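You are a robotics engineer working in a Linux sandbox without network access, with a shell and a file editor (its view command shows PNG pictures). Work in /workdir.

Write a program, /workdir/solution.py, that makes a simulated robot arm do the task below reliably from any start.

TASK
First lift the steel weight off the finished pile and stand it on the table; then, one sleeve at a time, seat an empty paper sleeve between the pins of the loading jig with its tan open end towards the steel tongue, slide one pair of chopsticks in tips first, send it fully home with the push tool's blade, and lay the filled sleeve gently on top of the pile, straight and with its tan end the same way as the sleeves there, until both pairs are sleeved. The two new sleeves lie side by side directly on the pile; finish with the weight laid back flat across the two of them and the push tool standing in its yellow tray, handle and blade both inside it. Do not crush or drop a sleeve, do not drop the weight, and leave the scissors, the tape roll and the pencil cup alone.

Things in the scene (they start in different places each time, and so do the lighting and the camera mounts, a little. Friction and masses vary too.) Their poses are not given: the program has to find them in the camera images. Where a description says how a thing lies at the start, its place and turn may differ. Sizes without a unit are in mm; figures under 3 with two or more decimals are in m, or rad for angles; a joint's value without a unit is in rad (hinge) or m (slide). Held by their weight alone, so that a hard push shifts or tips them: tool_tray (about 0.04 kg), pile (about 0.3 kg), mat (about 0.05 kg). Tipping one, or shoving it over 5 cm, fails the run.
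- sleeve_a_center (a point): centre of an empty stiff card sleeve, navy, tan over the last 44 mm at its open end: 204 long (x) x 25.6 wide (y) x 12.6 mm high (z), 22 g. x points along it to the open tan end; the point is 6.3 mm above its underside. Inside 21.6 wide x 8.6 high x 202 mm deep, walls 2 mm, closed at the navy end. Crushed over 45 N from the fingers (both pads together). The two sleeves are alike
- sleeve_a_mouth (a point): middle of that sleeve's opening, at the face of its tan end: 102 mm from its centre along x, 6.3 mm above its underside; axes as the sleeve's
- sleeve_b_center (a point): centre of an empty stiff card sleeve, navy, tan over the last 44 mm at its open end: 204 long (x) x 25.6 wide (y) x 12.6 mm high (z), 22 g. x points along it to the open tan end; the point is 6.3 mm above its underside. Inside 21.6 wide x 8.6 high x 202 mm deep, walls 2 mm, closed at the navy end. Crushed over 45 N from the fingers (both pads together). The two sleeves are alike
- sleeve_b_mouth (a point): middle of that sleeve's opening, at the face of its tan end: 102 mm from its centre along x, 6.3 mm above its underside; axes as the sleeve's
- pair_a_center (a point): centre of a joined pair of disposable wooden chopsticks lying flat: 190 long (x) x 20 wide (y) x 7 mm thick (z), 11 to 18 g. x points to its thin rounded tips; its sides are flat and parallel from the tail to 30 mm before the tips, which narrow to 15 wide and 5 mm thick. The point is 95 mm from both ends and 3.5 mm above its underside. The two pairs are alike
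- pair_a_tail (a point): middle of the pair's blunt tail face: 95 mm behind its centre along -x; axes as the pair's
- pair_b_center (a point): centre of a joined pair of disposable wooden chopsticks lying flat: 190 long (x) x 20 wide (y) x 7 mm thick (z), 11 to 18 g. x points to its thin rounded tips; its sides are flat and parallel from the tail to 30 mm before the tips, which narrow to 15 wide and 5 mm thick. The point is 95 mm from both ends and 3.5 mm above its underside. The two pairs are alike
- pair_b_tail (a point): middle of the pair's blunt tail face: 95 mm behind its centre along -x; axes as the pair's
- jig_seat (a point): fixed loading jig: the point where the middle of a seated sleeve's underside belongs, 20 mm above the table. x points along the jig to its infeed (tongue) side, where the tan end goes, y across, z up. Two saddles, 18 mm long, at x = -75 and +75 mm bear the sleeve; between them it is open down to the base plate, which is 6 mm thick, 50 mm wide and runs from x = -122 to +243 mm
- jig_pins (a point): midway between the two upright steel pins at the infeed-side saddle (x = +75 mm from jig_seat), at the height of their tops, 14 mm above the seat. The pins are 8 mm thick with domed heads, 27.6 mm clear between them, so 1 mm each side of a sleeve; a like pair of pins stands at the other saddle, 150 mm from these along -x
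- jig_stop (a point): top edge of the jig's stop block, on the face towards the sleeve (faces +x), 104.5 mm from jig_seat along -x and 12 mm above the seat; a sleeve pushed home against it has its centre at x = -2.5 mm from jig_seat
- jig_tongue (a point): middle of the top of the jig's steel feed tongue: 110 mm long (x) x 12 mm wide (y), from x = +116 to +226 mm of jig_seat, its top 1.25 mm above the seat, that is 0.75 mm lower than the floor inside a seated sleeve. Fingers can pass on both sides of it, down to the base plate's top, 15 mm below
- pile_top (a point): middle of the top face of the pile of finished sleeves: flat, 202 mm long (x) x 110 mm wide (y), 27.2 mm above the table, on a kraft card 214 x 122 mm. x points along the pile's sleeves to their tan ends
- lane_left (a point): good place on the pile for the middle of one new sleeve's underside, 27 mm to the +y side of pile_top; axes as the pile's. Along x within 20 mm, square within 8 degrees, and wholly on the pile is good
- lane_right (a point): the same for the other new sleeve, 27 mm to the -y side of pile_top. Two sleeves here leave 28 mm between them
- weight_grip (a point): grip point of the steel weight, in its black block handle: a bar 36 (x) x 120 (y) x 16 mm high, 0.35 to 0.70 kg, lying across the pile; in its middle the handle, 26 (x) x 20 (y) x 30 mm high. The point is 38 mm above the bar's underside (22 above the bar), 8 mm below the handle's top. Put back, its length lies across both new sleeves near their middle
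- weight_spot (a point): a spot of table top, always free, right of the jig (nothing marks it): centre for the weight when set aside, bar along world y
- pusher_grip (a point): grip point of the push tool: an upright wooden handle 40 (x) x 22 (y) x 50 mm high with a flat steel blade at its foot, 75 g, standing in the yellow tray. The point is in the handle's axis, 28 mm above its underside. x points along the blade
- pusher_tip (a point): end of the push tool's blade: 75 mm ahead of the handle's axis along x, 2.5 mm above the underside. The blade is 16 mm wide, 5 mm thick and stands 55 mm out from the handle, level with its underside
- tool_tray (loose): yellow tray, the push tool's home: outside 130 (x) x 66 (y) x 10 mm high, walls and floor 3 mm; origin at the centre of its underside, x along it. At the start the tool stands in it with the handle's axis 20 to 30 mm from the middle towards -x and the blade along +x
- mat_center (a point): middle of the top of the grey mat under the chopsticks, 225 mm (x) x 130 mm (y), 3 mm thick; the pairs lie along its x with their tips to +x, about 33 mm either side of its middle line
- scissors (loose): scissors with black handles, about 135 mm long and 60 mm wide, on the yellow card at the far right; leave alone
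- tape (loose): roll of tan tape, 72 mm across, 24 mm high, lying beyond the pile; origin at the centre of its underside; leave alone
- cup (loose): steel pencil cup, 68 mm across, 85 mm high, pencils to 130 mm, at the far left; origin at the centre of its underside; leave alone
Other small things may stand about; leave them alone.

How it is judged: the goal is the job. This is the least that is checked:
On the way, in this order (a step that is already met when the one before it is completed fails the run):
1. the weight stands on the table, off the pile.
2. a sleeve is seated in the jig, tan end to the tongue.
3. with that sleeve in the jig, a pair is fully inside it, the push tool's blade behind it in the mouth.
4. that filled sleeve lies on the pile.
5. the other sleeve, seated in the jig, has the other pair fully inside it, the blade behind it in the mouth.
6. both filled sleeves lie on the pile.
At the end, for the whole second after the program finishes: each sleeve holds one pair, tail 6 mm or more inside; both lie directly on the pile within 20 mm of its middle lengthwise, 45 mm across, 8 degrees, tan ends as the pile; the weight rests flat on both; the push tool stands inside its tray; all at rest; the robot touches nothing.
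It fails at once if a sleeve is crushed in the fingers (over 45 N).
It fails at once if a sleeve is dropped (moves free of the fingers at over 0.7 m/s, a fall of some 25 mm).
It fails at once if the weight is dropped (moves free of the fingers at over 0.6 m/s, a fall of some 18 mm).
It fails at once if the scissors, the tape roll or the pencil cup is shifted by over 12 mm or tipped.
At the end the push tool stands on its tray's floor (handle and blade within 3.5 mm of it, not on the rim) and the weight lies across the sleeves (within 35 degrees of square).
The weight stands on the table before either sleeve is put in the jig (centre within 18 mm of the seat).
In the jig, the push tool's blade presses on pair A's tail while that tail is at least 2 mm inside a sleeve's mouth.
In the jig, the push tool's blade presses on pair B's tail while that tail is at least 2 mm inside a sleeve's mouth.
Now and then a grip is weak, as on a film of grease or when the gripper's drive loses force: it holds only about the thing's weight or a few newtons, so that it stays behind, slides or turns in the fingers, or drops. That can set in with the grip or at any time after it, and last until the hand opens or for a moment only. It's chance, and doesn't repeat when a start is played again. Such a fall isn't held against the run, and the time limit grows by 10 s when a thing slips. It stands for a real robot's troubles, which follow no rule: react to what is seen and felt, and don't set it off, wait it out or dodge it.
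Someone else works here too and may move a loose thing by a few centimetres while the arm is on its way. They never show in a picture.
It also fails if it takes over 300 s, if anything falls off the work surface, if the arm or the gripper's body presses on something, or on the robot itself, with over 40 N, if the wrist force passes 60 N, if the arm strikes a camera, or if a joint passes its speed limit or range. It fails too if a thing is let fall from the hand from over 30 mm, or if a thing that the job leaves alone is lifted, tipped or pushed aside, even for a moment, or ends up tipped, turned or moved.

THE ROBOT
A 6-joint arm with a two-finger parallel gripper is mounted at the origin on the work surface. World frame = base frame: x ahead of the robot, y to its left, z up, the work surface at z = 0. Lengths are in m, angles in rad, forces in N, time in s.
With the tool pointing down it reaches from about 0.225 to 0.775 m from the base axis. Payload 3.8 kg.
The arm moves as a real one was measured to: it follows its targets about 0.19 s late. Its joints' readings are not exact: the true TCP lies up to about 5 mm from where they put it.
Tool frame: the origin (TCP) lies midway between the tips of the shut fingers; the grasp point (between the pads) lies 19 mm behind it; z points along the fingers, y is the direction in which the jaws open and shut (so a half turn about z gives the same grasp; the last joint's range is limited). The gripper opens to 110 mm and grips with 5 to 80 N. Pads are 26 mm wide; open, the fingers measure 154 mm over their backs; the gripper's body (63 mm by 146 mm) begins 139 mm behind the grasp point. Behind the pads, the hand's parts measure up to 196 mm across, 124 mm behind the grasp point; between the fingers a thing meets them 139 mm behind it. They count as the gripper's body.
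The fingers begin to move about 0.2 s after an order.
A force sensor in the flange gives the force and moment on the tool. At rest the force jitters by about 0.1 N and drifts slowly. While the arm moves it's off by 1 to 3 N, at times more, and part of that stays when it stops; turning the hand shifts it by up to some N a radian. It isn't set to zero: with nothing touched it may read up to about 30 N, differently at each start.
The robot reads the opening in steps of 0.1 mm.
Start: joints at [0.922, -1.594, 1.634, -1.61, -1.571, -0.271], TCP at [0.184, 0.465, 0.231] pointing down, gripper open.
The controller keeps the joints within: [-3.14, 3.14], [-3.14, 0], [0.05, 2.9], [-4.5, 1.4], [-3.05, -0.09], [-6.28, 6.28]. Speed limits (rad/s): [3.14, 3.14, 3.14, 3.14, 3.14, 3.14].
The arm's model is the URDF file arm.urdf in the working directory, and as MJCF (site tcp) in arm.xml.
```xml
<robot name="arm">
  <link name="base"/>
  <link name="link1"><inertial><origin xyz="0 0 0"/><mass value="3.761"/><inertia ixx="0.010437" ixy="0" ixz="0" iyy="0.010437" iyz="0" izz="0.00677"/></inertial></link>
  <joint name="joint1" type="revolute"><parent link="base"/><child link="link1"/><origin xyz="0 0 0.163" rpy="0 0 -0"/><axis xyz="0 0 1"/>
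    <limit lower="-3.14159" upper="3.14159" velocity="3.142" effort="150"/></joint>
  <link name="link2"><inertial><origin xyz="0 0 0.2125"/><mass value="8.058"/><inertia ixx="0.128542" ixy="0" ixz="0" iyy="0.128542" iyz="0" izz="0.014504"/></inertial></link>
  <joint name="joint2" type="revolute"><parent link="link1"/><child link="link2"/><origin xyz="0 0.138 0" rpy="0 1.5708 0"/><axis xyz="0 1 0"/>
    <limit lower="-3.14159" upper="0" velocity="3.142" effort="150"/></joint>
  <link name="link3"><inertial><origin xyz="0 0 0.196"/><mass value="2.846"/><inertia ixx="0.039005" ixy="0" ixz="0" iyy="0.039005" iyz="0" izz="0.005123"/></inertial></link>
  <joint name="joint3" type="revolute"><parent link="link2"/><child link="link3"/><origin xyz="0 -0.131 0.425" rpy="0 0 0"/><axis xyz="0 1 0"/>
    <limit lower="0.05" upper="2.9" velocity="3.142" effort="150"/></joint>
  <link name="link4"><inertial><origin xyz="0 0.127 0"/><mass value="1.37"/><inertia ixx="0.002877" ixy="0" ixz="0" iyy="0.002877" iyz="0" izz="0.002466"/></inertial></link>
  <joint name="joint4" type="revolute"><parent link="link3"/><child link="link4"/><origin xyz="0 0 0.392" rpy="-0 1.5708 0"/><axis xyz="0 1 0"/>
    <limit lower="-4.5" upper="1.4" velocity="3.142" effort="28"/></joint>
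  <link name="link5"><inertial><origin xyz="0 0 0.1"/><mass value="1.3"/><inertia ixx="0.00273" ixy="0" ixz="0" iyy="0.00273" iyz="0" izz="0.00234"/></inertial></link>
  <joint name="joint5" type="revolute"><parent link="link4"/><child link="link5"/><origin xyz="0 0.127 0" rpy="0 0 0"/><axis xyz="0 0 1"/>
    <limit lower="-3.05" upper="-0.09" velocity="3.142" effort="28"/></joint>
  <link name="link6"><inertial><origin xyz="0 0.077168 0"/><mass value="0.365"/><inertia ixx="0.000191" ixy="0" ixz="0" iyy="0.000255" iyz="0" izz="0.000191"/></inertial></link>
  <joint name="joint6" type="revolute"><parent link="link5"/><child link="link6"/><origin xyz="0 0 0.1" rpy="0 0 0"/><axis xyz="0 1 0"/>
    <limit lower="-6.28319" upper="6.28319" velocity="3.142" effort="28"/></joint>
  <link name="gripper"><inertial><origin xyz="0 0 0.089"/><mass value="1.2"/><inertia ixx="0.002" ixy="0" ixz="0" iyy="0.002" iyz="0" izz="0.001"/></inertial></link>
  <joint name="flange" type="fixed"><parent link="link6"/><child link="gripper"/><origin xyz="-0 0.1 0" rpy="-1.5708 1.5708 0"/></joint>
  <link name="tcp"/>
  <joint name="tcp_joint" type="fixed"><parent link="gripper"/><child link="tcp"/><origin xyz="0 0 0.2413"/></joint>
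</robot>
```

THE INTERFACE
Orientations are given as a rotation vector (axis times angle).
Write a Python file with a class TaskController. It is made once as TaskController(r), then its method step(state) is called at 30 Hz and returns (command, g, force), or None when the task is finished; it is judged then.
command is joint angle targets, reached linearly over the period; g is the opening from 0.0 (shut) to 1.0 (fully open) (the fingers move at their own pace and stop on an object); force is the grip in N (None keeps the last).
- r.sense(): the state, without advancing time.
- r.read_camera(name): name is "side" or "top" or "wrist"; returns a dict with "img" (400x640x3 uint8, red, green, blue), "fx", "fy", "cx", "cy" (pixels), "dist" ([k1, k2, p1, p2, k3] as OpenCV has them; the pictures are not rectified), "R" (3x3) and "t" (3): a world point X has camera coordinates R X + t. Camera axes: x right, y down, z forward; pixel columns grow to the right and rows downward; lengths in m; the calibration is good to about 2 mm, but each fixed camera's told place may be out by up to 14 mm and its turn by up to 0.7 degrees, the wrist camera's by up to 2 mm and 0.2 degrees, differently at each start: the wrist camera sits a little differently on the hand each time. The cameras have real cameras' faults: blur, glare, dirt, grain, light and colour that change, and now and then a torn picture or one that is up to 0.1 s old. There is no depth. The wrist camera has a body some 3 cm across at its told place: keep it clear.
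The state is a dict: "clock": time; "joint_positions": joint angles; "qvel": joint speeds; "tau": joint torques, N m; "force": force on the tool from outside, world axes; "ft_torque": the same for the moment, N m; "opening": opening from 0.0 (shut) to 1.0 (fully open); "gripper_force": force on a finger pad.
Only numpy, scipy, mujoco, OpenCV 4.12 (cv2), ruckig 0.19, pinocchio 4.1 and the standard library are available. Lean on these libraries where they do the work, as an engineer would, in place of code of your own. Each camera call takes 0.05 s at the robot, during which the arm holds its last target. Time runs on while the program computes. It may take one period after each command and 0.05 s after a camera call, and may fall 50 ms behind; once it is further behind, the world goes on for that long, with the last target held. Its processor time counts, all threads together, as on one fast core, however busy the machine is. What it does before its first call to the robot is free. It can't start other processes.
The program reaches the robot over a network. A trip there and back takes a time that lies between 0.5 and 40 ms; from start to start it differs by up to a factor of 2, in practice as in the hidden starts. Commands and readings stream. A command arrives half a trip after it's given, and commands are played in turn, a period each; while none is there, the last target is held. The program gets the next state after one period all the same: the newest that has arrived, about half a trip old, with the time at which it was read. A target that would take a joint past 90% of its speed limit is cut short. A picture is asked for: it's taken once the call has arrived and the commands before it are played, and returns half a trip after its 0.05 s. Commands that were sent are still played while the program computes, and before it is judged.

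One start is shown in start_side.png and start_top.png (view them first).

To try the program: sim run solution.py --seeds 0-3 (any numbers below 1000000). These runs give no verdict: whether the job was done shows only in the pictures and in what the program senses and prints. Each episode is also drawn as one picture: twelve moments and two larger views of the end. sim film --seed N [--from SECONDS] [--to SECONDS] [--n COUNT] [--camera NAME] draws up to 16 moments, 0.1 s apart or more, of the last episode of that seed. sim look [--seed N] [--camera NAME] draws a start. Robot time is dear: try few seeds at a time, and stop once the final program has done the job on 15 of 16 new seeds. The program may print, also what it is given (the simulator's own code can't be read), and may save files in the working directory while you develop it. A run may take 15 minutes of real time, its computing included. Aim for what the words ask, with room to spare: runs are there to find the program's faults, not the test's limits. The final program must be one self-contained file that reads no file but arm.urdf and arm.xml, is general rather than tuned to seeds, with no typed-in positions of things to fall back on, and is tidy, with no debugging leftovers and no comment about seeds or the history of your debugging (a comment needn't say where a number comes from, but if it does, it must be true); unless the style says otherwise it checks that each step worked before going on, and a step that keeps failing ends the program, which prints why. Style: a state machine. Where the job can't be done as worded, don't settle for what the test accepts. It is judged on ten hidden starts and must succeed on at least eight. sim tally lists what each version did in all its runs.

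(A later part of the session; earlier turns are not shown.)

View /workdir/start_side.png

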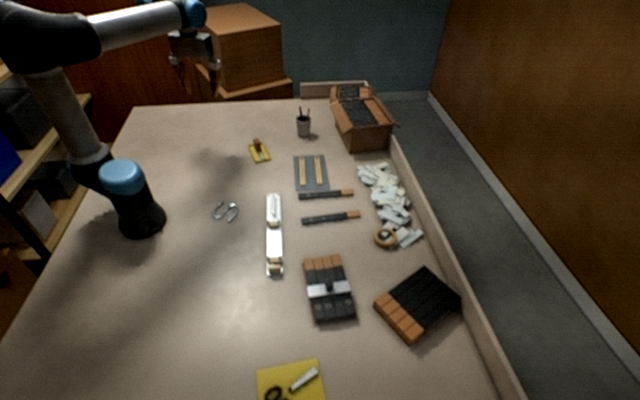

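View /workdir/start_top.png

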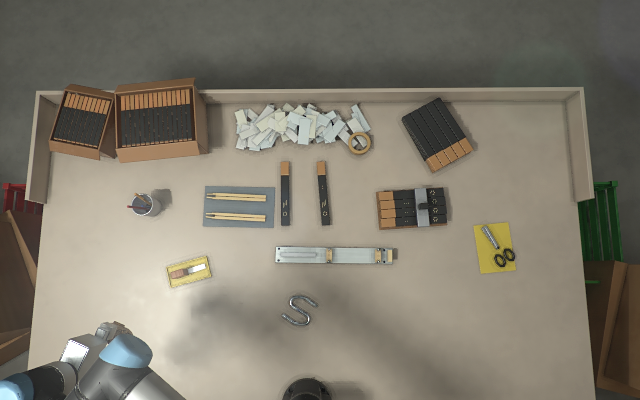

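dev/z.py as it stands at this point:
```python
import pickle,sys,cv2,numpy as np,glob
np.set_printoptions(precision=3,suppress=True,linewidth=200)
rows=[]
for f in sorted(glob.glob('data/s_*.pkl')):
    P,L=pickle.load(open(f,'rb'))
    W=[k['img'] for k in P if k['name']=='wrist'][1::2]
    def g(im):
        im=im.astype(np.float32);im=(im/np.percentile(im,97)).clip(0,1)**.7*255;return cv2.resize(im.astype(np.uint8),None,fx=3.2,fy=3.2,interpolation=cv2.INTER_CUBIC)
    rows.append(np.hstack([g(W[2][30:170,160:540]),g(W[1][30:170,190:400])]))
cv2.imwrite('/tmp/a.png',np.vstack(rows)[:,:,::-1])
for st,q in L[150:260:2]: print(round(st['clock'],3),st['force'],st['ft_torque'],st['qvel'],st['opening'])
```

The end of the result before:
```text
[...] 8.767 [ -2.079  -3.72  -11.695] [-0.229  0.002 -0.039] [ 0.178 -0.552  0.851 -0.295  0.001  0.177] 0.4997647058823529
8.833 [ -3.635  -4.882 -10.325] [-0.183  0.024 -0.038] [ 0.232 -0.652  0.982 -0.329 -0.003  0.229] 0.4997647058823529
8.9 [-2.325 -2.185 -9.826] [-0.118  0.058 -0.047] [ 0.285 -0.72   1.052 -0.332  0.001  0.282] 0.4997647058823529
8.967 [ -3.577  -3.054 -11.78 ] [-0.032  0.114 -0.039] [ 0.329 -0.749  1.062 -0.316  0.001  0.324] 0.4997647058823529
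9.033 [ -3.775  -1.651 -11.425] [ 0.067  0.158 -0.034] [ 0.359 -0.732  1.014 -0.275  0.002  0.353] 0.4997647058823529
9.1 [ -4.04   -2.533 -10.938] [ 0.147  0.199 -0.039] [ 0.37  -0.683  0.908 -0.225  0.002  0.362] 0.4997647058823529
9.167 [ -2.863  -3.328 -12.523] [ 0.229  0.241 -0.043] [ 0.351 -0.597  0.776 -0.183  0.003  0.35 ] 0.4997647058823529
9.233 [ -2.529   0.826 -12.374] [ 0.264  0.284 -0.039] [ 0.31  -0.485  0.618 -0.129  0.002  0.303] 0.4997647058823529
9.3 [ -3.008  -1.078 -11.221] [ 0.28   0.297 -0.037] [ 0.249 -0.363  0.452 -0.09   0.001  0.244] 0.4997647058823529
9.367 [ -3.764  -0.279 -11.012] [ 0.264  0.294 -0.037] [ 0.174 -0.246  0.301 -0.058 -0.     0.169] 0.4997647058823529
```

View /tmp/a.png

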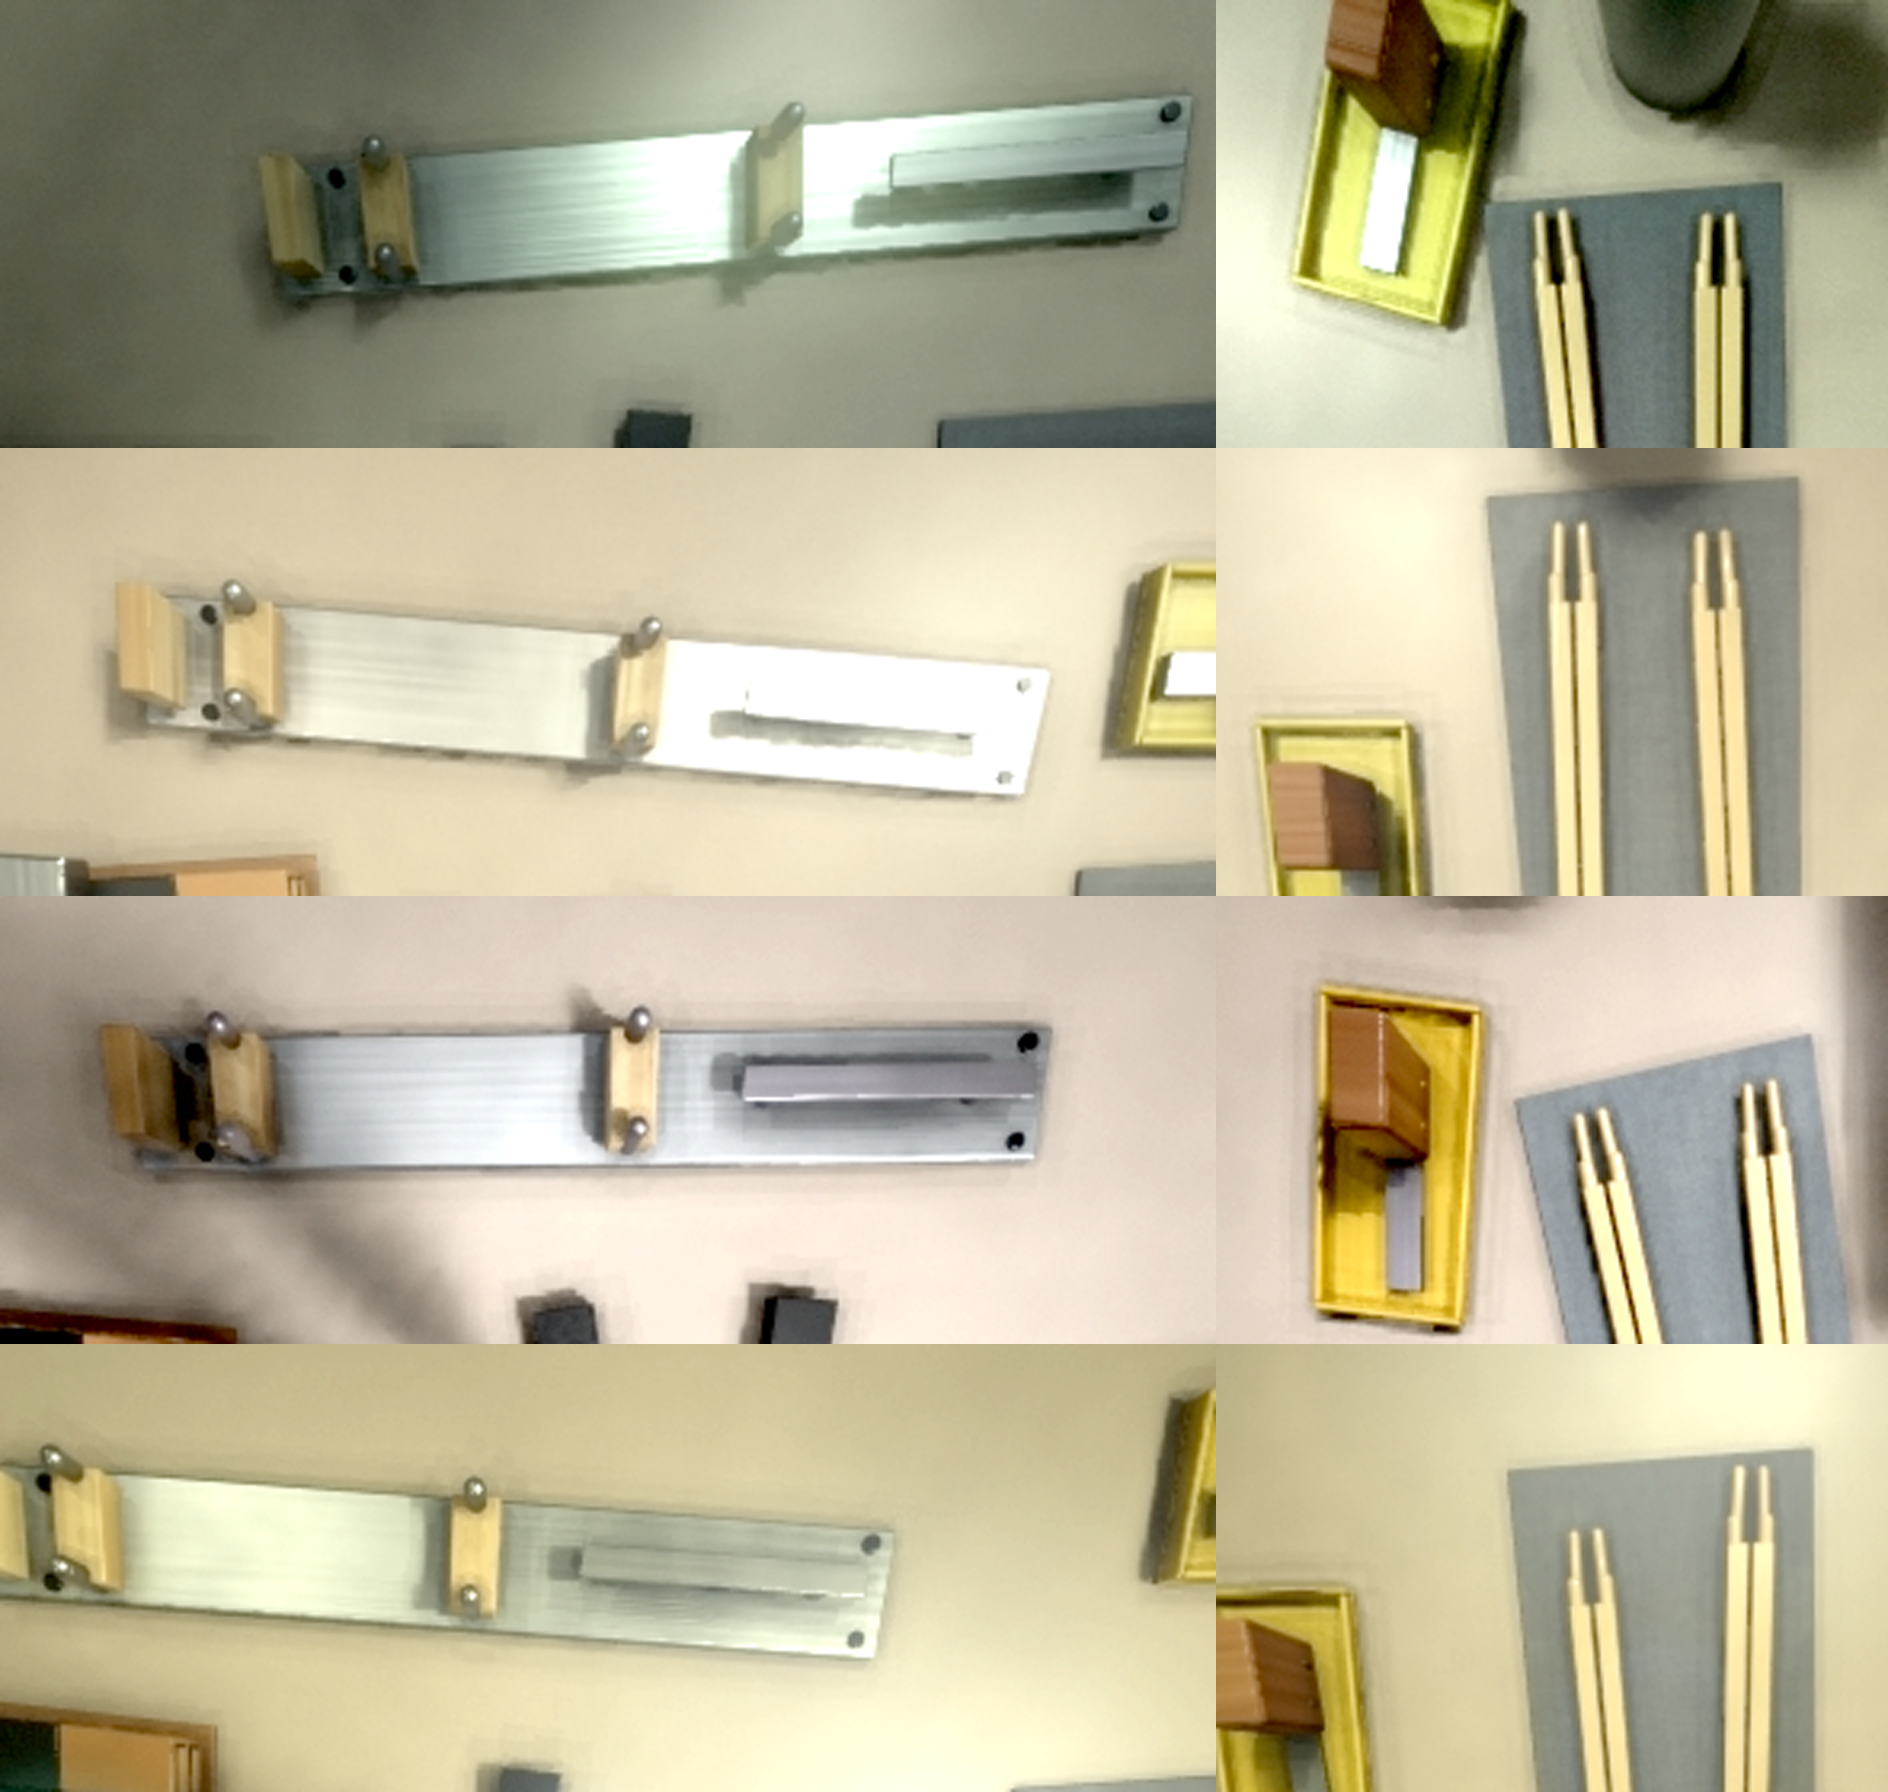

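```bash
cd /workdir; mkdir -p data/top; for s in $(seq 10 33); do f=$(sim look --seed $s --camera top | sed 's/picture: //'); mv $f data/top/$s.png; done
python3 - <<'E'
import cv2,numpy as np,glob,pickle
I=[cv2.imread(f)[60:340,60:560] for f in sorted(glob.glob('data/top/*.png'))]
cv2.imwrite('/tmp/a.png',np.vstack([np.hstack(I[i:i+4]) for i in range(0,24,4)]))
for f in sorted(glob.glob('data/s_*.pkl')):
    P,L=pickle.load(open(f,'rb'));k=P[0];print(f,-k['R'].T@k['t'],k['R'][2],k['fx'],P[4]['fx'],P[4]['cx'],P[4]['dist'])
E
```

View /tmp/a.png

```text
data/s_18563.pkl [ 0.3765194  -0.03902237  1.33132896] [ 0.16681003  0.00639414 -0.98596832] 427.825 195.0933333333333 321.64 [0. 0. 0. 0. 0.]
data/s_48417.pkl [ 0.40391963 -0.05261479  1.31662152] [ 0.15843798 -0.00285352 -0.98736481] 427.825 195.0933333333333 321.64 [0. 0. 0. 0. 0.]
data/s_49983.pkl [ 0.40706077 -0.04219312  1.34479902] [ 0.13532525  0.00449163 -0.99079105] 427.825 195.0933333333333 321.64 [0. 0. 0. 0. 0.]
data/s_61890.pkl [ 0.39496193 -0.02589291  1.34557635] [ 0.16636048 -0.02040002 -0.98585396] 427.825 195.0933333333333 321.64 [0. 0. 0. 0. 0.]
```

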